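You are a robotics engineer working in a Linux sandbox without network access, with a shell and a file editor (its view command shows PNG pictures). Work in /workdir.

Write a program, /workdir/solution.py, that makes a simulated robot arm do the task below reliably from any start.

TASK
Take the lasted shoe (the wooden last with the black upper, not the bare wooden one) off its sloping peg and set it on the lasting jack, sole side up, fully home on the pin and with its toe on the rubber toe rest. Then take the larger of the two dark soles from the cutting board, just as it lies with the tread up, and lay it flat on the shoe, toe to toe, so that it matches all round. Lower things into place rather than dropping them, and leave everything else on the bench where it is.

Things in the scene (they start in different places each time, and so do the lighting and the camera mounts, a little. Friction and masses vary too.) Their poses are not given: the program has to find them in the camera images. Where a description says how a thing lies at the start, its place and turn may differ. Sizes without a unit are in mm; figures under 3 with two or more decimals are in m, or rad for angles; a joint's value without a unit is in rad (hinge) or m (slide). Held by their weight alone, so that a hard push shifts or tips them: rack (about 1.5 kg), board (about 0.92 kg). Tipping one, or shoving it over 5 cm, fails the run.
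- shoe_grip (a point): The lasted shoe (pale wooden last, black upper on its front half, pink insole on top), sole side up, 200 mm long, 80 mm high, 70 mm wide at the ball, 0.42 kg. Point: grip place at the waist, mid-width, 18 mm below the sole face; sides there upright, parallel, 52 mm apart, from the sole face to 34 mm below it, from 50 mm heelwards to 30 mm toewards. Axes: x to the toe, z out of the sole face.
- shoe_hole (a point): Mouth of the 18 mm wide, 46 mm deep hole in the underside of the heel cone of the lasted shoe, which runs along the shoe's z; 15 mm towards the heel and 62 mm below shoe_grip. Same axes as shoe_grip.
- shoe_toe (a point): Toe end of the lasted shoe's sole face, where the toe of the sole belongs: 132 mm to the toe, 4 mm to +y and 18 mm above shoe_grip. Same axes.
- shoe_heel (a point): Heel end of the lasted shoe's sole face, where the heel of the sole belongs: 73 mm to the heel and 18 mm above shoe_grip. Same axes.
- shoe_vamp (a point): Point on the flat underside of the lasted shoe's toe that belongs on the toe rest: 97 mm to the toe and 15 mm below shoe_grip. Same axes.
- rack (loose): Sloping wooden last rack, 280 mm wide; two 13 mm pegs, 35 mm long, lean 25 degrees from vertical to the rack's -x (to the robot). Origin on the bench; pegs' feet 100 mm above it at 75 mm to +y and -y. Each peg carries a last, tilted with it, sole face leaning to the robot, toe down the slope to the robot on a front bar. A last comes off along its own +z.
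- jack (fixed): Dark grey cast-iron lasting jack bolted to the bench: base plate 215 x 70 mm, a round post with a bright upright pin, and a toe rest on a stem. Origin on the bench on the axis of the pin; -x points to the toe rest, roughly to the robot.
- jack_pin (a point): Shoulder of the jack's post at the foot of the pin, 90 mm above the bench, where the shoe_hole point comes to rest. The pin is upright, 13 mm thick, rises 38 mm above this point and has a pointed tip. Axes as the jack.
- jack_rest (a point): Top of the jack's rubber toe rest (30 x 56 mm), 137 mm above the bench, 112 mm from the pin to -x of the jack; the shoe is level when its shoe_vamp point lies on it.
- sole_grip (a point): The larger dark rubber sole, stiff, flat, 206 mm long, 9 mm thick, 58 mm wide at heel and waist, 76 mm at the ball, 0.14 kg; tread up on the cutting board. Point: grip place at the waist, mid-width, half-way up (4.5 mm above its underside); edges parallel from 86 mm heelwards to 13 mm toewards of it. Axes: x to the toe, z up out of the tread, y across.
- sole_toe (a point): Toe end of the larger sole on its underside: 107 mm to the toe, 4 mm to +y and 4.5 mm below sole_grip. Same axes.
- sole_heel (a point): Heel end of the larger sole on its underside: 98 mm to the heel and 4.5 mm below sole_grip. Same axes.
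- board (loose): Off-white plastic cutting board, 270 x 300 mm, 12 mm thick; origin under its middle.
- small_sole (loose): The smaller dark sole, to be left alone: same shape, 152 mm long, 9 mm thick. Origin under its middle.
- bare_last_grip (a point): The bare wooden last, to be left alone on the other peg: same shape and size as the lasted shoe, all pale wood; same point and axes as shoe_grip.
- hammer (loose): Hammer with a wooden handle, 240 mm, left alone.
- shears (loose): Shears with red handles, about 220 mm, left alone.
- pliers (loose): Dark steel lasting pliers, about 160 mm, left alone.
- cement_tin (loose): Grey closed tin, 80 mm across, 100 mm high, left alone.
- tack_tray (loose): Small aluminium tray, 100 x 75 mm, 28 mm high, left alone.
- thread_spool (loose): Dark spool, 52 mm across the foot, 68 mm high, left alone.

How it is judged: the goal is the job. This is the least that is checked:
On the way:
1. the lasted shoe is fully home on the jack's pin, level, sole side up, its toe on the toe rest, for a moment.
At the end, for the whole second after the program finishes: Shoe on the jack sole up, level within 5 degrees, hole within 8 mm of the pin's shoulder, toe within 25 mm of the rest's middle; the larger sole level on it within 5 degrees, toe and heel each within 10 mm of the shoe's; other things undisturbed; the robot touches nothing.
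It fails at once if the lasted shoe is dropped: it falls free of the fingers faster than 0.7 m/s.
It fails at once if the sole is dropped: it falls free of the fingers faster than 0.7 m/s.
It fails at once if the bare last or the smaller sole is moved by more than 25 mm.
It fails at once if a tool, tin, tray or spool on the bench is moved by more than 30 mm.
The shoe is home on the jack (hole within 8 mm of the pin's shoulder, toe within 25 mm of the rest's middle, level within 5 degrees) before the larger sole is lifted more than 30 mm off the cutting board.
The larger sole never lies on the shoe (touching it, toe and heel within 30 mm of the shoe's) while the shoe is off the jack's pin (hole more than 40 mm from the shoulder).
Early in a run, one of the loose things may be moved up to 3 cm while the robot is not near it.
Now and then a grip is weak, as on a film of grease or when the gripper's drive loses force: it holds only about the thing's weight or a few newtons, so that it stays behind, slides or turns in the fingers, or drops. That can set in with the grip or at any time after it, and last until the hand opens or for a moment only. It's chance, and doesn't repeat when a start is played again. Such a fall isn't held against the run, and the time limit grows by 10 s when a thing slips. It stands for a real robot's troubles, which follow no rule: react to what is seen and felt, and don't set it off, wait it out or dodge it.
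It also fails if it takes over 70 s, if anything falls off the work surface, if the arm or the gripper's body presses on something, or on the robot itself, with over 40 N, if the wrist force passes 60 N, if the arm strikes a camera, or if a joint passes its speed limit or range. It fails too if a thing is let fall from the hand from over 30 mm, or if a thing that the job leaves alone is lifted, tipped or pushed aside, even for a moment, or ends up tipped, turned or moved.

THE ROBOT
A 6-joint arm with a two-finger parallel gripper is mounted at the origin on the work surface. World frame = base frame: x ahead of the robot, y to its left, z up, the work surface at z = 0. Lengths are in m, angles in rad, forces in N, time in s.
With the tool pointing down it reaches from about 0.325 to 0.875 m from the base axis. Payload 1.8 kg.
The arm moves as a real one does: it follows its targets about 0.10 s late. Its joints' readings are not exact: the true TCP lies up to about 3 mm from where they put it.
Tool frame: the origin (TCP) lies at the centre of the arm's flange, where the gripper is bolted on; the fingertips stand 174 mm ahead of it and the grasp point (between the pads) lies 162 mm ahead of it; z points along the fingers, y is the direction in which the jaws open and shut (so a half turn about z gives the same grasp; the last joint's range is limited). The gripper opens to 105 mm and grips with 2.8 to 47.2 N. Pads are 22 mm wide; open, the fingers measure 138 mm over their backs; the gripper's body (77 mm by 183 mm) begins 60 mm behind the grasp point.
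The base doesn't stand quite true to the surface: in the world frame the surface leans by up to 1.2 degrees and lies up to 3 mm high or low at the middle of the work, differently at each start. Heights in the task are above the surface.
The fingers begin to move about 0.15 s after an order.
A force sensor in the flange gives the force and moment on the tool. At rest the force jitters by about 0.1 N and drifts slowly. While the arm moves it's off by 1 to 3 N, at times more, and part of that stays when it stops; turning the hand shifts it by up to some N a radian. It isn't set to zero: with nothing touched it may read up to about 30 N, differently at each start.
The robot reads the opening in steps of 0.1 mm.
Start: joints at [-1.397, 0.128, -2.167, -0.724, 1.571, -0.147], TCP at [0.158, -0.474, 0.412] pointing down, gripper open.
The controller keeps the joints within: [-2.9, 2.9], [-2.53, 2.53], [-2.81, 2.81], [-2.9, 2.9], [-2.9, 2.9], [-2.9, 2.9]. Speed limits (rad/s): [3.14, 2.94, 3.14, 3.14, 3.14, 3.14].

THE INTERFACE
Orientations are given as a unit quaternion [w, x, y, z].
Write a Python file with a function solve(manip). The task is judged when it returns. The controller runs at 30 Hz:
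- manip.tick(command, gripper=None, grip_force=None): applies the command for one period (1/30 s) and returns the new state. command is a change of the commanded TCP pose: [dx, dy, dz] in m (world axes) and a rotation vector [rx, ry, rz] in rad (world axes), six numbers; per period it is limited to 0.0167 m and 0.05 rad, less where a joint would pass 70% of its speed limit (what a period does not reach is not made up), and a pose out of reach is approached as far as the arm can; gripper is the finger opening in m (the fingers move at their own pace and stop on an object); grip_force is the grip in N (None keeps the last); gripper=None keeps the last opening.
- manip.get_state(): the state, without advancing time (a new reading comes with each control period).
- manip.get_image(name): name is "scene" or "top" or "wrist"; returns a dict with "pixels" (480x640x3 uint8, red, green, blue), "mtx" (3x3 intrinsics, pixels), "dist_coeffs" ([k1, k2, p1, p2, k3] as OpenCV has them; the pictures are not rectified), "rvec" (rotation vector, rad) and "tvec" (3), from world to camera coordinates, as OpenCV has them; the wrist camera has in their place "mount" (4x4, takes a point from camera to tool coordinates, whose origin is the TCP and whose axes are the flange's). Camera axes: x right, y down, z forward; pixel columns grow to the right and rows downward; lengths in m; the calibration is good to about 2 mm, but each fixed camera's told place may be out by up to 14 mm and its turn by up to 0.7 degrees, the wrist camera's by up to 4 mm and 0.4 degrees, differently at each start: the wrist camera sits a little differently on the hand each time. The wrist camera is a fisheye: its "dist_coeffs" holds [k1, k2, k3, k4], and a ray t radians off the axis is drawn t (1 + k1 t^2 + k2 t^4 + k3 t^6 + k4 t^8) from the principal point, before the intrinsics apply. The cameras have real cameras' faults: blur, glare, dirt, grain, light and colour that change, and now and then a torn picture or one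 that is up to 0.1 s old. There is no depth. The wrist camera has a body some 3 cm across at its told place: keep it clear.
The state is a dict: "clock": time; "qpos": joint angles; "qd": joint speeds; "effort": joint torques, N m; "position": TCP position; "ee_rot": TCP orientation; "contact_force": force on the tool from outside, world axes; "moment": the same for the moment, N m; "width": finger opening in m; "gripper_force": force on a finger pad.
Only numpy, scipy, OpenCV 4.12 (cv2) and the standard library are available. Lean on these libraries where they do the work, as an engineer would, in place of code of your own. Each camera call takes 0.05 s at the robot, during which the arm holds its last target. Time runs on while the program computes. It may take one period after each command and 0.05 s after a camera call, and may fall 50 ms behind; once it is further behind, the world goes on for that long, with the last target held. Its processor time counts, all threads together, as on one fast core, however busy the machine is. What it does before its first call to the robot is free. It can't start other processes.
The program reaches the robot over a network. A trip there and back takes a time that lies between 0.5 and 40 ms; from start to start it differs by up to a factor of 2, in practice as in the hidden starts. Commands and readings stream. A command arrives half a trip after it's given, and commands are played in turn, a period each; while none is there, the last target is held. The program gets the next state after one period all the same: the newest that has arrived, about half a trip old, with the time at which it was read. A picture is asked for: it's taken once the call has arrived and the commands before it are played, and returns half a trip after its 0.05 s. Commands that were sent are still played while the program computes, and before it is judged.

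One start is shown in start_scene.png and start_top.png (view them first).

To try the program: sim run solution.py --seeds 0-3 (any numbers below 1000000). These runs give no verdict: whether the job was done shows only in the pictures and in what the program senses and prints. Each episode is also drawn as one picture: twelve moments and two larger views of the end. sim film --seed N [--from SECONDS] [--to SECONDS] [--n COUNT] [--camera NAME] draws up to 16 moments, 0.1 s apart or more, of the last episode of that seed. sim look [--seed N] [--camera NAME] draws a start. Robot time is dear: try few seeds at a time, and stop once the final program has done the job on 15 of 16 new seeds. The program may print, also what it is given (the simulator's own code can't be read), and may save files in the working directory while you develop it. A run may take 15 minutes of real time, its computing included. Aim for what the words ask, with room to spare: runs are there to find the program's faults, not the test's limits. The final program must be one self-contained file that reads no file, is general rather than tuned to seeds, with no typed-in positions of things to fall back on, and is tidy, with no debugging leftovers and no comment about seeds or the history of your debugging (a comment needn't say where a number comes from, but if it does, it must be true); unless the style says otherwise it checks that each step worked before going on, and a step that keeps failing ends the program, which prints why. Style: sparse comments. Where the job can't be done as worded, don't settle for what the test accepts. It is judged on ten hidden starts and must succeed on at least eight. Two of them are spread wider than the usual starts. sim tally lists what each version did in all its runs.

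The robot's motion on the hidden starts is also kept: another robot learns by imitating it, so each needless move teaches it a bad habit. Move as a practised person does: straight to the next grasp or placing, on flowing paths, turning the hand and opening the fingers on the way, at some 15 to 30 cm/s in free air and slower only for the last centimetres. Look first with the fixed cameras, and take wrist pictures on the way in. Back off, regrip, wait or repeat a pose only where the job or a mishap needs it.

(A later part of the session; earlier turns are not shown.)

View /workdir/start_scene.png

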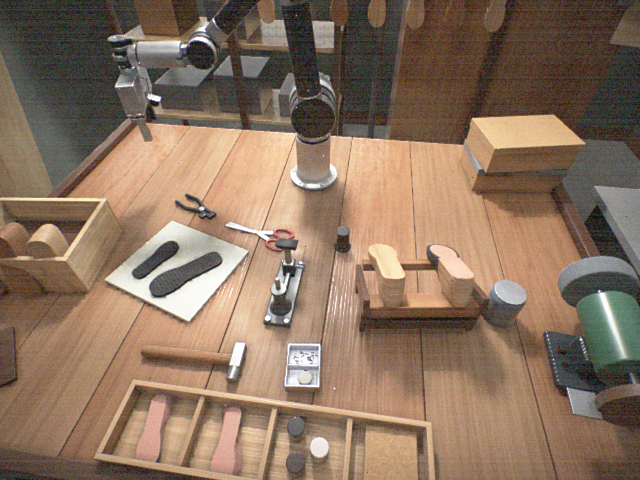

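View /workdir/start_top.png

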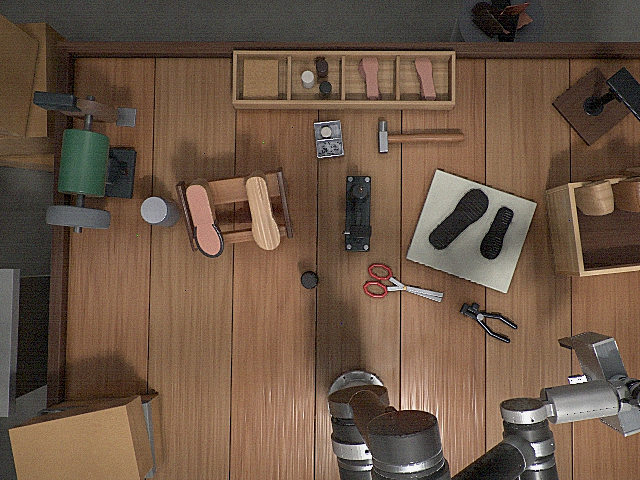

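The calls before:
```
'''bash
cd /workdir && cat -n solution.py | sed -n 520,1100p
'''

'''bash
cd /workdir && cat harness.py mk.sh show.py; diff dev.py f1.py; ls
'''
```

```text
   520	        looks = sorted(min(max(d if d > 0 else length + d, 0), length) for d in looks)
   521	        gate = looks[-1] if looks else length
   522	        at = speed = retakes = 0
   523	        pictured = False
   524	        while True:
   525	            wanted = np.array([origin, *route()])
   526	            pending = norm((wanted - points)[-1] * PATH_METRIC)
   527	            if at >= length and pending < (1.5 if onward else 0.4) * MM:
   528	                return
   529	            change = 0.4 * (wanted - eased)
   530	            eased = eased + change / max(1, norm(change * PATH_METRIC, axis=1).max() / (5 * MM))
   531	            points = points + 0.4 * (eased - points)
   532	            end = length if ready is None or ready() else max(gate + 5 * MM, at)
   533	            allowed = min(np.interp(at, run, limit), (length - at + 5 * MM) * CRUISE / (pending + 1e-9) / 3,
   534	                          np.sqrt(2 * ACCELERATION * (end - at)) if end < length else CRUISE)
   535	            speed = min(speed + ACCELERATION * PERIOD, allowed)
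   536	            # The target stands still during a picture: longer steps before and after make up for it.
   537	            due = bool(looks) and at + 1.6 * speed * PERIOD >= looks[0]
   538	            at = min(at + speed * PERIOD * (1.6 if due or pictured else 1), end)
   539	            pictured = due
   540	            self.step(blend(np.interp(at, run, u)) @ points)
   541	            if norm(self.force - self.usual_force()) > bump:
   542	                self.step(shifted(self.target, self.track[-2][1][:3, 3] - self.target[:3]))
   543	                raise Mishap("the hand met something on the way")
   544	            if looks and at >= looks[0]:
   545	                looks = [d for d in looks if d > at]
   546	                look()
   547	            elif at >= end and end < length:
   548	                retakes += 1
   549	                if retakes > 16:
   550	                    raise Mishap("the wrist camera does not show the goal well enough")
   551	                if retakes % 3 == 0:
   552	                    look()
   553	
   554	    def lower(self, axis, speeds, touch, landing=np.inf):
   555	        """Go down an axis, holding the line unless pushed aside; speeds maps mm left to mm/s.
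   556	
   557	        Stops at a touch within landing of the end, or when blocked before. Returns the distance left.
   558	        """
   559	        def across(v):
   560	            return v - axis * (v @ axis)
   561	
   562	        zero, blocked = self.usual_force(), 0
   563	        left = max(speeds) * MM
   564	        speed, start = speeds[max(speeds)] * MM, shifted(self.target, -left * axis)
   565	        aim, nudge = np.zeros(3), np.zeros(3)
   566	        while left > -3 * MM:
   567	            load, off = self.force - zero, self.hand[:3, 3] - start[:3]
   568	            height, push, side = off @ axis, load @ axis, norm(across(load))
   569	            if left <= 0 and height < 0.4 * MM + 0.1 * speed:
   570	                break
   571	            if side > 3.5:
   572	                aim = across(off) + across(load) * min(0.25, 2 / side) * MM
   573	            elif norm(load) < 2 and height > landing:
   574	                zero = zero + 0.1 * load
   575	            nudge += 0.25 * (2 * aim - across(off) - nudge)
   576	            if push > touch + (0 if height < landing else 2 + min(side, 8)):
   577	                blocked, left, speed = blocked + 1, height, 0
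   578	                if height < landing or blocked > 20:
   579	                    self.step(shifted(start, nudge + left * axis))
   580	                    return max(left, 0.1 * MM)
   581	            else:
   582	                wanted = np.interp(left / MM, *zip(*sorted(speeds.items()))) * MM
   583	                if side > 3.5 or push > 0.6 * touch:
   584	                    wanted = min(wanted, 0.008 if height < landing else 0.02)
   585	                speed = min(speed + 0.15 * PERIOD, wanted)
   586	                left -= speed * PERIOD
   587	            self.step(shifted(start, nudge + left * axis))
   588	        self.step(shifted(start, nudge))
   589	        return 0.0
   590	
   591	    def settle(self):
   592	        for _ in range(4):
   593	            self.step()
   594	
   595	    def close(self, width, force):
   596	        self.opening, self.squeeze = width, force
   597	        for count in range(60):
   598	            width = self.width
   599	            self.step()
   600	            if count > 7 and abs(self.width - width) < 0.25 * MM:
   601	                return
   602	
   603	    def open(self, width):
   604	        self.watch, self.opening = lambda: None, width
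   605	        for _ in range(45):
   606	            self.step()
   607	            if self.width > width - 10 * MM:
   608	                return
   609	
   610	
   611	# ---------------------------------------------------------------- job
   612	
   613	Grip = namedtuple("Grip", "point waist opening force bulk")
   614	SHOE_GRIP = Grip(np.array([16, 0, -3]) * MM, 52 * MM, 80 * MM, 26.0, box((-73, 132), (-30, 30), (-62, 18)))
   615	SOLE_GRIP = Grip(np.array([1, 0, 9.0]) * MM, 58 * MM, 80 * MM, 22.0, box((-101, 110), (-34, 36), (-5, 5)))
   616	WORK_MIDDLE, WORK_HALF = (0.55, 0.0), (0.28, 0.52)
   617	SAFE_HEIGHT = 0.29
   618	FULL_FORCE = 47.0
   619	TRIES = 5
   620	
   621	
   622	class Job:
   623	    def __init__(self, manip):
   624	        self.manip, self.arm = manip, Arm(manip)
   625	        self.held = self.grip = self.in_hand = self.taken_at = None
   626	
   627	    def run(self):
   628	        self.arm.calibrate()
   629	        self.find_things()
   630	        self.persist(self.mount_shoe, self.recover_shoe)
   631	        self.shoe.expect(self.on_bench(self.shoe.pose), spread([1.5, 1.5, 2], [0.3, 0.3, 0.6]))
   632	        self.sole.expect(self.on_bench(self.sole.pose), self.sole.cov)
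   633	        self.persist(self.lay_sole, self.recover_sole)
   634	        print("Done: the shoe is home on the jack and the sole lies on it.")
   635	
   636	    def persist(self, step, recover):
   637	        """Run a step, recovering after each mishap; recover() may find that the step is done after all."""
   638	        for attempt in range(TRIES):
   639	            try:
   640	                if not (attempt and recover()):
   641	                    step()
   642	                return
   643	            except Mishap as mishap:
   644	                why = mishap
   645	                print(f"{self.arm.state['clock']:.1f} s: {why}")
   646	        raise Failure(f"{TRIES} tries failed; at the last, {why}")
   647	
   648	    # ---- seeing
   649	
   650	    def find_things(self):
   651	        views = [View(self.manip.get_image("top"))]
   652	
   653	        def find(name, shape, height, pitch, turns, cell, tilt):
   654	            fits = []
   655	            for k, camera in enumerate(("top", "scene", "top", "scene")):
   656	                if k == len(views):
   657	                    views.append(View(self.manip.get_image(camera)))
   658	                fits.append(survey(views[k], shape, pose((*WORK_MIDDLE, height), 0, pitch),
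   659	                                   WORK_HALF, turns, cell * MM))
   660	                if fits[-1].support > (0.85 if shape is SOLE else 0.68):
   661	                    break
   662	            best = max(fits, key=lambda fit: fit.support)
   663	            if best.support < 0.5:
   664	                raise Failure(f"the fixed cameras do not show the {name}")
   665	            return Thing(name, shape, pose((*best.pose[:2, 3], height), yaw_of(best.pose), pitch),
   666	                         spread([18, 18, 8], [*tilt, 3]))
   667	
   668	        self.sole = find("sole", SOLE, SOLE_ON_BOARD_HEIGHT, 0, np.arange(0, 360, 6), 5, (0.3, 0.4))
   669	        views[0].hide(box((-110, 120), (-50, 50), (0,)), self.sole.pose)
   670	        self.shoe = find("shoe", SHOE, SHOE_ON_PEG_HEIGHT, PEG_LEAN, np.arange(108, 253, 4), 3, (0.4, 1))
   671	        self.jack = find("jack", JACK, PIN_FOOT_HEIGHT, 0, np.arange(-72, 73, 4), 3, (0.8, 0.8))
   672	
   673	        self.on_peg = self.shoe.pose
   674	        towards_jack = np.sign(gap(self.shoe.pose, self.jack.pose)[1])
   675	        near, far = (views[0].match(BARE_LAST, self.shoe.pose @ pose((0, side * PEG_SPACING, 0)), 20 * MM,
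   676	                                    [-8, -4, 0, 4, 8], spread([10, 10, 4], [1, 1, 5])).support
   677	                     for side in (towards_jack, -towards_jack))
   678	        self.last_in_way = far < near + 0.15
   679	
   680	    def on_bench(self, T):
   681	        """The pose T laid parallel to the bench, whose lean the jack shows."""
   682	        level = self.jack.pose @ pose(yaw=yaw_of(T) - yaw_of(self.jack.pose))
   683	        level[:3, 3] = T[:3, 3]
   684	        return level
   685	
   686	    def look(self, *things):
   687	        view, hand, motion = self.arm.picture()
   688	        if self.held:
   689	            self.track_held(view, hand)
   690	            view.hide(self.grip.bulk, hand @ self.in_hand)
   691	        view.hide_fingers(hand @ FLANGE, self.arm.width)
   692	        return all([thing.observe(view, hand, motion) for thing in things])
   693	
   694	    def sees(self, thing):
   695	        return any(self.look(thing) for _ in range(3))
   696	
   697	    def track_held(self, view, hand):
   698	        """Measure the held thing's pose in the hand, following it if it has slid or turned."""
   699	        shape, T = self.held.shape, hand @ self.in_hand
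   700	        fit = view.refine(shape, T, T, spread([3, 1, 3], [0.3, 2, 1]), (4, 2, 1.5))
   701	        if fit.support < 0.55:
   702	            start = view.choose(shape, hand @ SLIPS @ self.as_taken)
   703	            other = view.refine(shape, start, start, spread([5, 1, 5], [0.3, 5, 1.5]), (10, 6, 3, 1.5))
   704	            if other.support > max(fit.support + 0.15, 0.6) and other.count > fit.count:
   705	                fit = other
   706	        if fit.support > 0.5:
   707	            self.hold_at(inv(hand) @ fit.pose)
   708	
   709	    def hold_at(self, T):
   710	        """The jaws keep a thing centred and upright between them."""
   711	        yaw, pitch, _ = Rotation.from_matrix(T[:3, :3]).as_euler("ZYX")
   712	        self.in_hand = pose(T[:3, 3] * [1, 0, 1], yaw, pitch)
   713	
   714	    # ---- handling
   715	
   716	    def take(self, thing, grip, *also_seen):
   717	        arm = self.arm
   718	        arm.close(grip.waist - 16 * MM, grip.force)
   719	        if abs(arm.width - grip.waist) > 5 * MM:
   720	            raise Mishap(f"the fingers closed to {arm.width / MM:.0f} mm, not on the {thing.name}'s waist")
   721	        self.held, self.grip, self.taken_at = thing, grip, arm.target
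   722	        self.hold_at(inv(arm.hand) @ thing.pose)
   723	        self.as_taken = self.in_hand
   724	        self.look(*also_seen)
   725	        self.as_taken = self.in_hand
   726	        self.held_width, self.look_due = arm.width, np.inf
   727	        arm.watch = self.watch_grip
   728	        self.watch_grip()
   729	
   730	    def just_lifted(self):
   731	        return norm(self.arm.hand[:3, 3] - self.taken_at[:3]) < 32 * MM
   732	
   733	    def watch_for_loss(self):
   734	        if self.arm.width < self.grip.waist - 5 * MM:
   735	            name = self.held.name
   736	            self.held, self.arm.watch, self.arm.opening = None, lambda: None, self.grip.opening
   737	            raise Mishap(f"the {name} slipped out of the fingers")
   738	
   739	    def watch_grip(self):
   740	        """Give up a poor grip while the thing can still be put back; later, tighten it and look."""
   741	        arm = self.arm
   742	        self.watch_for_loss()
   743	        slid = norm(gap(self.as_taken, self.in_hand) * [1, 1, 1, 0.05, 0.05, 0.05]) > 5 * MM
   744	        slack = arm.state["gripper_force"] < 0.7 * self.grip.force
   745	        shifted_in_jaws = abs(arm.width - self.held_width) > 0.7 * MM
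   746	        if (slid or slack) and self.just_lifted():
   747	            arm.watch = self.watch_for_loss
   748	            raise Mishap(f"the grip on the {self.held.name} is too weak")
   749	        if slid or slack or shifted_in_jaws:
   750	            arm.squeeze = FULL_FORCE
   751	        if shifted_in_jaws:
   752	            self.held_width = arm.width
   753	            self.look_due = arm.state["clock"] + 0.2
   754	        if arm.state["clock"] > self.look_due:
   755	            self.look_due = np.inf
   756	            self.look()
   757	
   758	    def release(self):
   759	        self.held.expect(self.arm.hand @ self.in_hand, spread([3, 3, 3], [0.7, 2, 1.5]))
   760	        self.held = None
   761	        self.arm.open(self.grip.opening)
   762	
   763	    def put_back(self):
   764	        """Set a barely lifted thing down again where it lay."""
   765	        arm = self.arm
   766	        lifted = (arm.target - self.taken_at)[:3]
   767	        if norm(lifted) > 2 * MM:
   768	            arm.lower(lifted / norm(lifted), {norm(lifted) / MM: 50, 0: 15}, 9.0)
   769	        self.held = None
   770	        arm.open(self.grip.opening)
   771	
   772	    def withdraw(self, goal):
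   773	        """Leave along the fingers, then pass over everything to the goal."""
   774	        start, axis = self.arm.target, self.arm.hand[:3, 2]
   775	        climb = np.clip(goal[2] - start[2], 0.004, 0.08)
   776	        route = [shifted(start, axis * climb / 2), goal]
   777	        if norm((goal - start)[:2]) > 0.05:
   778	            route[1:1] = [between(start, goal, 0.1, 0.1, max(goal[2], start[2]))]
   779	        self.arm.glide(lambda: route, leave=0.08, arrive=0.06, bump=30)
   780	        self.arm.settle()
   781	
   782	    def back_off(self):
   783	        self.withdraw(shifted(self.arm.target, 0.06 * self.arm.hand[:3, 2]))
   784	
   785	    # ---- the shoe
   786	
   787	    def mount_shoe(self):
   788	        if not self.held:
   789	            self.pick_shoe()
   790	        self.seat_shoe()
   791	        self.release()
   792	        if not (self.look(self.shoe) and self.shoe_is_home()):
   793	            self.back_off()
   794	            self.shoe.expect(self.shoe.pose, spread(6, [0.7, 3, 3]))
   795	            if not (self.sees(self.shoe) and self.shoe_is_home()):
   796	                raise Mishap("the shoe is not home on the jack")
   797	
   798	    def pick_shoe(self):
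   799	        arm, shoe = self.arm, self.shoe
   800	        start, grasp, last = arm.target, pose(SHOE_GRIP.point, np.pi), 15
   801	        away = norm(start[:3] - shoe.pose[:3, 3])
   802	
   803	        def route():
   804	            H = shoe.pose @ grasp
   805	            if away < 0.2:
   806	                return [waypoint(H, min(0.08, max(away / 2, last * MM))), waypoint(H, last * MM)]
   807	            middle = between(start, waypoint(H, 0.11), 0.5, 0.6, SAFE_HEIGHT)
   808	            middle[:2] *= max(1, 0.5 / norm(middle[:2]))
   809	            return [middle, waypoint(H, 0.16), waypoint(H, 0.06), waypoint(H, last * MM)]
   810	
   811	        arm.opening = SHOE_GRIP.opening
   812	        arm.glide(route, leave=CRUISE, arrive=0.055, onward=True, looks=(-0.42, -0.24, -0.11, -0.04),
   813	                  look=lambda: self.look(shoe, *self.jack_in_view()), ready=lambda: shoe.doubt() < 3.5 * MM)
   814	        if arm.lower(shoe.pose[:3, 2], {last: 55, 0: 18}, 6.0) > 8 * MM:
   815	            raise Mishap("the fingers met something beside the shoe")
   816	        self.take(shoe, SHOE_GRIP, *self.jack_in_view())
   817	
   818	    def jack_in_view(self):
   819	        here = self.arm.hand[:3, 3]
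   820	        screened = self.last_in_way and norm(here[:2] - self.on_peg[:2, 3]) < 0.1
   821	        return [] if screened or norm(here[:2] - self.jack.pose[:2, 3]) < 0.04 else [self.jack]
   822	
   823	    def seat_shoe(self):
   824	        arm, jack = self.arm, self.jack
   825	        start, on_peg = arm.target, self.just_lifted()
   826	        lift = (arm.hand @ self.in_hand)[:3, 2]
   827	        entry, spare = PIN_LENGTH + 10 * MM, 7 * MM
   828	        away = norm(start[:2] - jack.pose[:2, 3])
   829	        over_last = bool(self.last_in_way and away > 0.15)
   830	
   831	        def route():
   832	            end, up = waypoint(jack.pose @ SHOE_ON_JACK @ inv(self.in_hand)), jack.pose[:3, 2]
   833	            landing = [shifted(end, up * (entry + 0.03)), shifted(end, up * entry)]
   834	            if not on_peg:
   835	                return [between(start, end, 0.6, 0.9, max(start[2], landing[0][2])), *landing]
   836	            top = shifted(start, lift * (0.11 if over_last else 0.07))
   837	            if over_last:
   838	                across = [between(top, end, 0.1, 0.5, SAFE_HEIGHT), between(top, end, 0.7, 0.95, SAFE_HEIGHT)]
   839	            else:
   840	                across = [between(top, end, 0.35, 0.75, landing[0][2] + 0.01)]
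   841	            return [shifted(start, lift * 0.03), shifted(start, lift * 0.07), *across, *landing]
   842	
   843	        arm.glide(route, leave=0.04, arrive=0.04, onward=True,
   844	                  looks=(0.02, -0.2, -0.125, -0.02) if over_last else (0.02, -0.125, -0.02),
   845	                  look=lambda: self.look(*self.jack_in_view()), ready=lambda: jack.doubt() < 5 * MM)
   846	        speeds = {(entry + spare) / MM: 40, 46: 32, 36: 32, 30: 55, 19: 50, 11: 14, 0: 14}
   847	        left = arm.lower(jack.pose[:3, 2], speeds, 4.2, landing=spare + 6 * MM)
   848	        if not 0 < left < spare + 4 * MM:
   849	            self.look()
   850	            if norm(apply(inv(jack.pose) @ arm.hand @ self.in_hand, HOLE)) > 13 * MM:
   851	                raise Mishap("the shoe does not go down on the pin")
   852	
   853	    def shoe_is_home(self):
   854	        off = gap(self.jack.pose @ SHOE_ON_JACK, self.shoe.pose)
   855	        hole = apply(inv(self.jack.pose) @ self.shoe.pose, HOLE)
   856	        print(f"Shoe: hole {norm(hole[:2]) / MM:.1f} mm beside and {hole[2] / MM:.1f} mm above the pin's foot, "
   857	              f"tilt {norm(off[3:5]) / DEG:.1f} deg, turn {off[5] / DEG:.1f} deg")
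   858	        return norm(hole[:2]) < 10 * MM and abs(hole[2]) < 6 * MM and norm(off[3:5]) < 4 * DEG and abs(off[5]) < 6 * DEG
   859	
   860	    def recover_shoe(self):
   861	        arm, shoe, jack = self.arm, self.shoe, self.jack
   862	        if self.held and self.just_lifted():
   863	            self.put_back()
   864	        if self.held:
   865	            aside = waypoint(jack.pose @ pose((0, -0.16, 0)) @ SHOE_ON_JACK @ inv(self.in_hand))
   866	            self.withdraw(np.r_[aside[:2], max(arm.target[2], aside[2] + 0.1), aside[3:]])
   867	            jack.expect(jack.pose, spread(8, [0.5, 0.5, 1]))
   868	            self.sees(jack)
   869	            return False
   870	        arm.open(SHOE_GRIP.opening)
   871	        for T in sorted((self.on_peg, jack.pose @ SHOE_ON_JACK), key=lambda T: norm(T[:3, 3] - arm.target[:3])):
   872	            if norm(T[:3, 3] - arm.target[:3]) < 0.05:
   873	                self.back_off()
   874	            shoe.expect(T, spread([15, 15, 10], [1, 4, 4]))
   875	            if not self.sees(shoe):
   876	                self.withdraw(waypoint(T @ pose(SHOE_GRIP.point, np.pi), 0.14))
   877	                self.sees(shoe)
   878	            if shoe.sightings:
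   879	                return T is not self.on_peg and self.shoe_is_home()
   880	        raise Failure("the shoe has fallen and lies neither on its peg nor on the jack")
   881	
   882	    # ---- the sole
   883	
   884	    def lay_sole(self):
   885	        if not self.held:
   886	            self.pick_sole()
   887	        self.place_sole()
   888	        self.release()
   889	        self.back_off()
   890	        if not (self.sees(self.sole) and self.sole_matches()):
   891	            raise Mishap("the sole does not match the shoe")
   892	
   893	    def sole_grasp(self):
   894	        """A grip that the last joint can reach and lay on the shoe, with the gripper's body clear of the shoe."""
   895	        sole, shoe = self.sole.pose, self.shoe.pose
   896	
   897	        def wrist_cost(grasp):
   898	            pick, place = (abs(wrist_angle(T @ grasp)) for T in (sole, shoe @ SOLE_ON_SHOE))
   899	            return pick > WRIST_RANGE - 0.015, max(place, WRIST_RANGE), pick + place
   900	
   901	        def room(grasp):
   902	            outline = apply(inv(sole @ grasp) @ shoe, SHOE.points)
   903	            return min(norm(np.maximum(abs(outline[:, :2]) - BODY_HALF, 0), axis=1).min(), 15 * MM)
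   904	
   905	        heelwards = [0] if sole[2, 3] > shoe[2, 3] else [0, 15, 30, 45]
   906	        ways = [max((pose(SOLE_GRIP.point - [d * MM, 0, 0], turn) for d in heelwards), key=room)
   907	                for turn in (np.pi, 0)]
   908	        return min(ways, key=wrist_cost)
   909	
   910	    def pick_sole(self):
   911	        arm, shoe, sole = self.arm, self.shoe, self.sole
   912	        start, grasp, last = arm.target, self.sole_grasp(), 12
   913	        wrist = wrist_angle(sole.pose @ grasp)
   914	        turn = abs(waypoint(sole.pose @ grasp, 0, wrist)[3] - start[3])
   915	        height = max(start[2], shoe.pose[2, 3] + 0.075)
   916	        close_by = norm(start[:2] - sole.pose[:2, 3]) < 0.05 and turn < 0.5
   917	        on_jack = norm(start[:3] - shoe.pose[:3, 3]) < 0.04
   918	
   919	        def route():
   920	            H = sole.pose @ grasp
   921	            end = waypoint(H, last * MM, wrist)
   922	            if close_by:
   923	                return [between(start, end, 1, 1, max(end[2], (start[2] + end[2]) / 2)), end]
   924	            return [between(start, end, 0, 0, height), between(start, end, 0.5, 0.6, height),
   925	                    between(start, end, 1, 1, min(height, end[2] + 0.11 + 0.03 * turn)),
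   926	                    waypoint(H, 0.04, wrist), end]
   927	
   928	        def look():
   929	            leaving = on_jack and norm(arm.hand[:2, 3] - start[:2]) < 0.03
   930	            self.look(shoe if leaving else sole)
   931	
   932	        arm.opening = SOLE_GRIP.opening
   933	        arm.glide(route, leave=0.08, arrive=0.04, onward=True, looks=(*([0.04] if on_jack else []), -0.17, -0.06, -0.008),
   934	                  look=look, ready=lambda: sole.doubt() < 2.2 * MM)
   935	        left = arm.lower(sole.pose[:3, 2], {last: 40, 3: 14, 0: 12}, 4.0)
   936	        if left > 7 * MM:
   937	            raise Mishap("the fingers met something beside the sole")
   938	        if left:
   939	            arm.step(shifted(arm.target, 1.5 * MM * UP))
   940	        self.take(sole, SOLE_GRIP)
   941	        if self.in_hand[2, 3] < -12.5 * MM:
   942	            raise Mishap("the fingertips hold too little of the sole's edge")
   943	
   944	    def place_sole(self):
   945	        arm, shoe = self.arm, self.shoe
   946	        start, last, spare = arm.target, 15 * MM, 3 * MM
   947	        wrist = wrist_angle(shoe.pose @ SOLE_ON_SHOE @ inv(self.in_hand))
   948	        height = shoe.pose[2, 3] + 0.085
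   949	        on_shoe = start[2] > shoe.pose[2, 3] and norm(start[:2] - shoe.pose[:2, 3]) < 0.1
   950	
   951	        def route():
   952	            end = waypoint(shoe.pose @ SOLE_ON_SHOE @ inv(self.in_hand), 0, wrist)
   953	            up = shoe.pose[:3, 2]
   954	            if on_shoe:
   955	                return [shifted(start, last * up), shifted(end, 1.3 * last * up), shifted(end, last * up)]
   956	            return [shifted(start, 0.05 * UP), between(start, end, 0.1, 0.1, height),
   957	                    between(start, end, 0.6, 0.85, height), shifted(end, 0.05 * up), shifted(end, last * up)]
   958	
   959	        arm.glide(route, leave=0.06, arrive=0.04, onward=True, looks=(-0.005,) if on_shoe else (0.02, -0.13, -0.02),
   960	                  look=lambda: self.look(*([] if on_shoe or shoe.doubt() < 2.5 * MM else [shoe])))
   961	        arm.lower(shoe.pose[:3, 2], {(last + spare) / MM: 40, 7: 13, 0: 13}, 2.5, landing=spare + 7 * MM)
   962	
   963	    def sole_matches(self):
   964	        off = inv(self.shoe.pose @ SOLE_ON_SHOE) @ self.sole.pose
   965	        toe, heel = norm((apply(off, SOLE_ENDS) - SOLE_ENDS) * [1, 1, 0.5], axis=1)
   966	        print(f"Sole: toe {toe / MM:.1f} mm and heel {heel / MM:.1f} mm from the shoe's, "
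   967	              f"tilt {tilt_of(off) / DEG:.1f} deg")
   968	        return max(toe, heel) < 5 * MM and tilt_of(off) < 4 * DEG
   969	
   970	    def recover_sole(self):
   971	        arm, shoe, sole = self.arm, self.shoe, self.sole
   972	        if self.held and self.just_lifted():
   973	            self.put_back()
   974	        if self.held:
   975	            self.withdraw(np.r_[arm.target[:2], max(arm.target[2], shoe.pose[2, 3] + 0.085), arm.target[3:]])
   976	            return False
   977	        arm.open(SOLE_GRIP.opening)
   978	        for T in (sole.pose, shoe.pose @ SOLE_ON_SHOE):
   979	            if norm(arm.target[:2] - T[:2, 3]) < 0.07 and arm.target[2] < T[2, 3] + 0.13:
   980	                if arm.target[2] < T[2, 3] + 0.05:
   981	                    self.back_off()
   982	                sole.expect(self.on_bench(T), spread([10, 10, 4], [0.5, 1.5, 4]))
   983	                if self.sees(sole):
   984	                    return sole.pose[2, 3] > shoe.pose[2, 3] and self.sole_matches()
   985	        lost_at = arm.target
   986	        for back in (0.05, 0.15):
   987	            self.withdraw(waypoint(pose((max(lost_at[0] - back, 0.38), lost_at[1], SAFE_HEIGHT))))
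   988	            if self.search_sole():
   989	                return False
   990	        raise Failure("the sole has fallen and is not seen lying flat within reach")
   991	
   992	    def search_sole(self):
   993	        arm, shoe, sole = self.arm, self.shoe, self.sole
   994	        view, hand, _ = arm.picture()
   995	        view.hide_fingers(hand @ FLANGE, arm.width)
   996	        turns, loose = np.arange(0, 360, 6), spread([10, 10, 12], [2, 5, 5])
   997	        places = [(pose((*apply(hand, np.array([0.05, 0, 0]))[:2], 0.012)), 0.28),
   998	                  (pose((shoe.pose @ SOLE_ON_SHOE)[:3, 3]), 0.07)]
   999	        fit = max((survey(view, SOLE, guess, half, turns, 4 * MM, loose) for guess, half in places),
  1000	                  key=lambda fit: fit.count)
  1001	        if fit.support < 0.6 or fit.count < 0.45 * len(SOLE.points):
  1002	            return False
  1003	        if view.match(SOLE_FLIPPED, fit.pose, 8 * MM, [-3, 0, 3], loose).count > 1.15 * fit.count:
  1004	            raise Failure("the sole has fallen with its tread down")
  1005	        if tilt_of(fit.pose) < 3 * DEG:
  1006	            sole.expect(self.on_bench(fit.pose), spread(8, [0.5, 1.5, 2]))
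  1007	        else:
  1008	            sole.expect(fit.pose, spread(8, [2, 3, 2]))
  1009	        shoe.expect(shoe.pose, spread(3, [0.3, 0.3, 3]))
  1010	        return True
  1011	
  1012	
  1013	def solve(manip):
  1014	    try:
  1015	        Job(manip).run()
  1016	    except Failure as failure:
  1017	        print(f"Stopped: {failure}")
```

```text

import pickle as _pk, time as _t, os as _os
_solve=solve; _L=dict(st=[],im=[],ev=[])
np.set_printoptions(suppress=True,linewidth=200,precision=1)
_VERB=False
class _M:
    def __init__(s,m): s.m=m; s.fault=None
    def tick(s,c,g=None,f=None):
        if _FAULT: f=_FAULT(s,g,f)
        st=s.m.tick(c,g,f); _L['st'].append((st,_J[0].arm.target.copy(),g)); return st
    def get_state(s): return s.m.get_state()
    def get_image(s,n):
        im=s.m.get_image(n); _L['im'].append((n,im,s.m.get_state())); return im
_J=[];_FAULT=None
def _fmt(T,z=0): return np.r_[apply(T,z*UP)*1000,Rotation.from_matrix(T[:3,:3]).as_euler('ZYX',True)]
_i0=Job.__init__
def _init(s,m): _J.append(s); _i0(s,m)
Job.__init__=_init
_r0=View.refine;_last=[None]
def _ref(s,shape,*a,**k):
    f=_r0(s,shape,*a,**k);_last[0]=f;_L['ev'].append((len(_L['im'])-1,s.project(shape.points,f.pose),f.support));return f
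View.refine=_ref
_o0=Thing.observe
def _obs(s,*a,**k):
    t=_t.process_time();_last[0]=None;r=_o0(s,*a,**k);f=_last[0]
    if f is None: return r
    if _VERB: print('  %.2f #%d %s %s s%.2f n%d'%(_J[0].arm.state['clock'],len(_L['im'])-1,s.name,'ok' if r else 'NO',f.support,f.count),_fmt(f.pose,.03*(s.name=='jack')),'->',_fmt(s.pose,.03*(s.name=='jack')),'d%.1f %dms'%(s.doubt()*1e3,(_t.process_time()-t)*1e3))
    return r
Thing.observe=_obs
_h0=Job.track_held
def _th(s,*a,**k):
    t=_t.process_time()
    try: return _h0(s,*a,**k)
    finally:
        f=_last[0]
        if _VERB: print('  %.2f #%d held s%.2f n%d'%(s.arm.state['clock'],len(_L['im'])-1,f.support,f.count),_fmt(s.in_hand),'%dms'%((_t.process_time()-t)*1e3),'err',(s.arm.hand[:3,3]-s.arm.target[:3])*1e3)
Job.track_held=_th
_l0=Arm.lower
def _lo(s,*a,**k):
    n=len(_L['st']);z=s.usual_force();r=_l0(s,*a,**k);F=np.array([x[0]['contact_force']-z for x in _L['st'][n:]] or [z*0])
    print('  %.2f lower left %.1f'%(s.state['clock'],r*1e3),'Fmax',abs(F).max(0),'took %.1f'%(len(F)/30),'at',s.hand[:3,3]*1e3,'from',_L['st'][n-1][1][:3]*1e3);return r
Arm.lower=_lo
_wg=Job.watch_grip
def _w(s):
    q=s.arm.squeeze
    try: _wg(s)
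    finally:
        if q!=s.arm.squeeze: print('  %.2f TIGHTEN'%s.arm.state['clock'],s.arm.width,s.arm.state['gripper_force'])
Job.watch_grip=_w
def solve(m):
    try: _solve(_M(m))
    finally:
        k='%06d'%(int(_L['im'][1][1]['rvec'][0]*1e7)%1000000); print('log',k,'inway',getattr(_J[0],'last_in_way',None),'q6',np.array([f(x[0]['qpos'][5] for x in _L['st']) for f in(min,max)])*57.3 if _L['st'] else 0); _pk.dump(_L,open(f'/workdir/d/r{k}.pkl','wb'))
cat solution.py harness.py > dev.py
import sys
from u import *
np.set_printoptions(suppress=True,linewidth=200,precision=1)
L=pickle.load(open(f'd/r{sys.argv[1]}.pkl','rb'))
if sys.argv[2]=='i':
    ims=[]
    for k in map(int,sys.argv[3:]):
        c=cv2.resize(L['im'][k][1]['pixels'][:380,:,::-1],None,fx=1.5,fy=1.5)
        for e in L['ev']:
            if e[0]==k:
                for p in e[1]: cv2.circle(c,tuple(((p+.5)*1.5-.5).round().astype(int).tolist()),1,(0,255,0) if e[2]>.55 else (0,0,255),-1)
        ims.append(cv2.putText(c,str(k),(10,560),0,1,(0,255,0),2))
    if len(ims)%2: ims.append(ims[0]*0)
    cv2.imwrite('pics/a.png',np.vstack([np.hstack(ims[i:i+2]) for i in range(0,len(ims),2)]))
else:
    a,b=map(float,sys.argv[3:5]);st=int(sys.argv[5]) if len(sys.argv)>5 else 1;f0=None
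    for s,t,g in L['st'][::st]:
        if a<=s['clock']<=b:
            f0=f0 or s;p=ap(Ts(s),np.array([0,0,.162]))
            print('%.2f'%s['clock'],t[:3]*1e3,(p-t[:3])*1e3,'F',s['contact_force']-f0['contact_force'],'M',(s['moment']-f0['moment'])*100,'w %.1f g %.1f'%(s['width']*1e3,s['gripper_force']))
522a523
>         pictured = False
535c536,539
<             at = min(at + speed * PERIOD, end)
---
>             # The target stands still during a picture: longer steps before and after make up for it.
>             due = bool(looks) and at + 1.6 * speed * PERIOD >= looks[0]
>             at = min(at + speed * PERIOD * (1.6 if due or pictured else 1), end)
>             pictured = due
929c933
<         arm.glide(route, leave=0.08, arrive=0.04, onward=True, looks=(*([0.04] if on_jack else []), -0.2, -0.1, -0.04, -0.008),
---
>         arm.glide(route, leave=0.08, arrive=0.04, onward=True, looks=(*([0.04] if on_jack else []), -0.17, -0.06, -0.008),
942c946
<         start, last, spare = arm.target, 14 * MM, 4 * MM
---
>         start, last, spare = arm.target, 15 * MM, 3 * MM
957c961
<         arm.lower(shoe.pose[:3, 2], {(last + spare) / MM: 40, 7: 12, 0: 12}, 2.5, landing=spare + 4 * MM)
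---
>         arm.lower(shoe.pose[:3, 2], {(last + spare) / MM: 40, 7: 13, 0: 13}, 2.5, landing=spare + 7 * MM)
1066a1071,1078
> _n=[0,0]
> def _FAULT(m,g,f):
>     j=_J[0]
>     if j.held and j.held.name=='shoe':
>         _n[0]+=1
>         if 45<_n[0]<60: return 2.8
>     return f
> _VERB=True
bun.py
cap.py
d
dev.py
ends.py
ex1.py
ex2.py
f1.py
f2.py
f3.py
fk.py
hand.py
hand2.py
harness.py
jk.py
mk.sh
mock.py
mos.py
o1
o2
o3
o4
off.py
off2.py
p1.py
pics
show.py
shp.py
solution.py
spd.py
start_scene.png
start_top.png
t1.py
t2.py
t3.py
t4.py
t5.py
u.py
```

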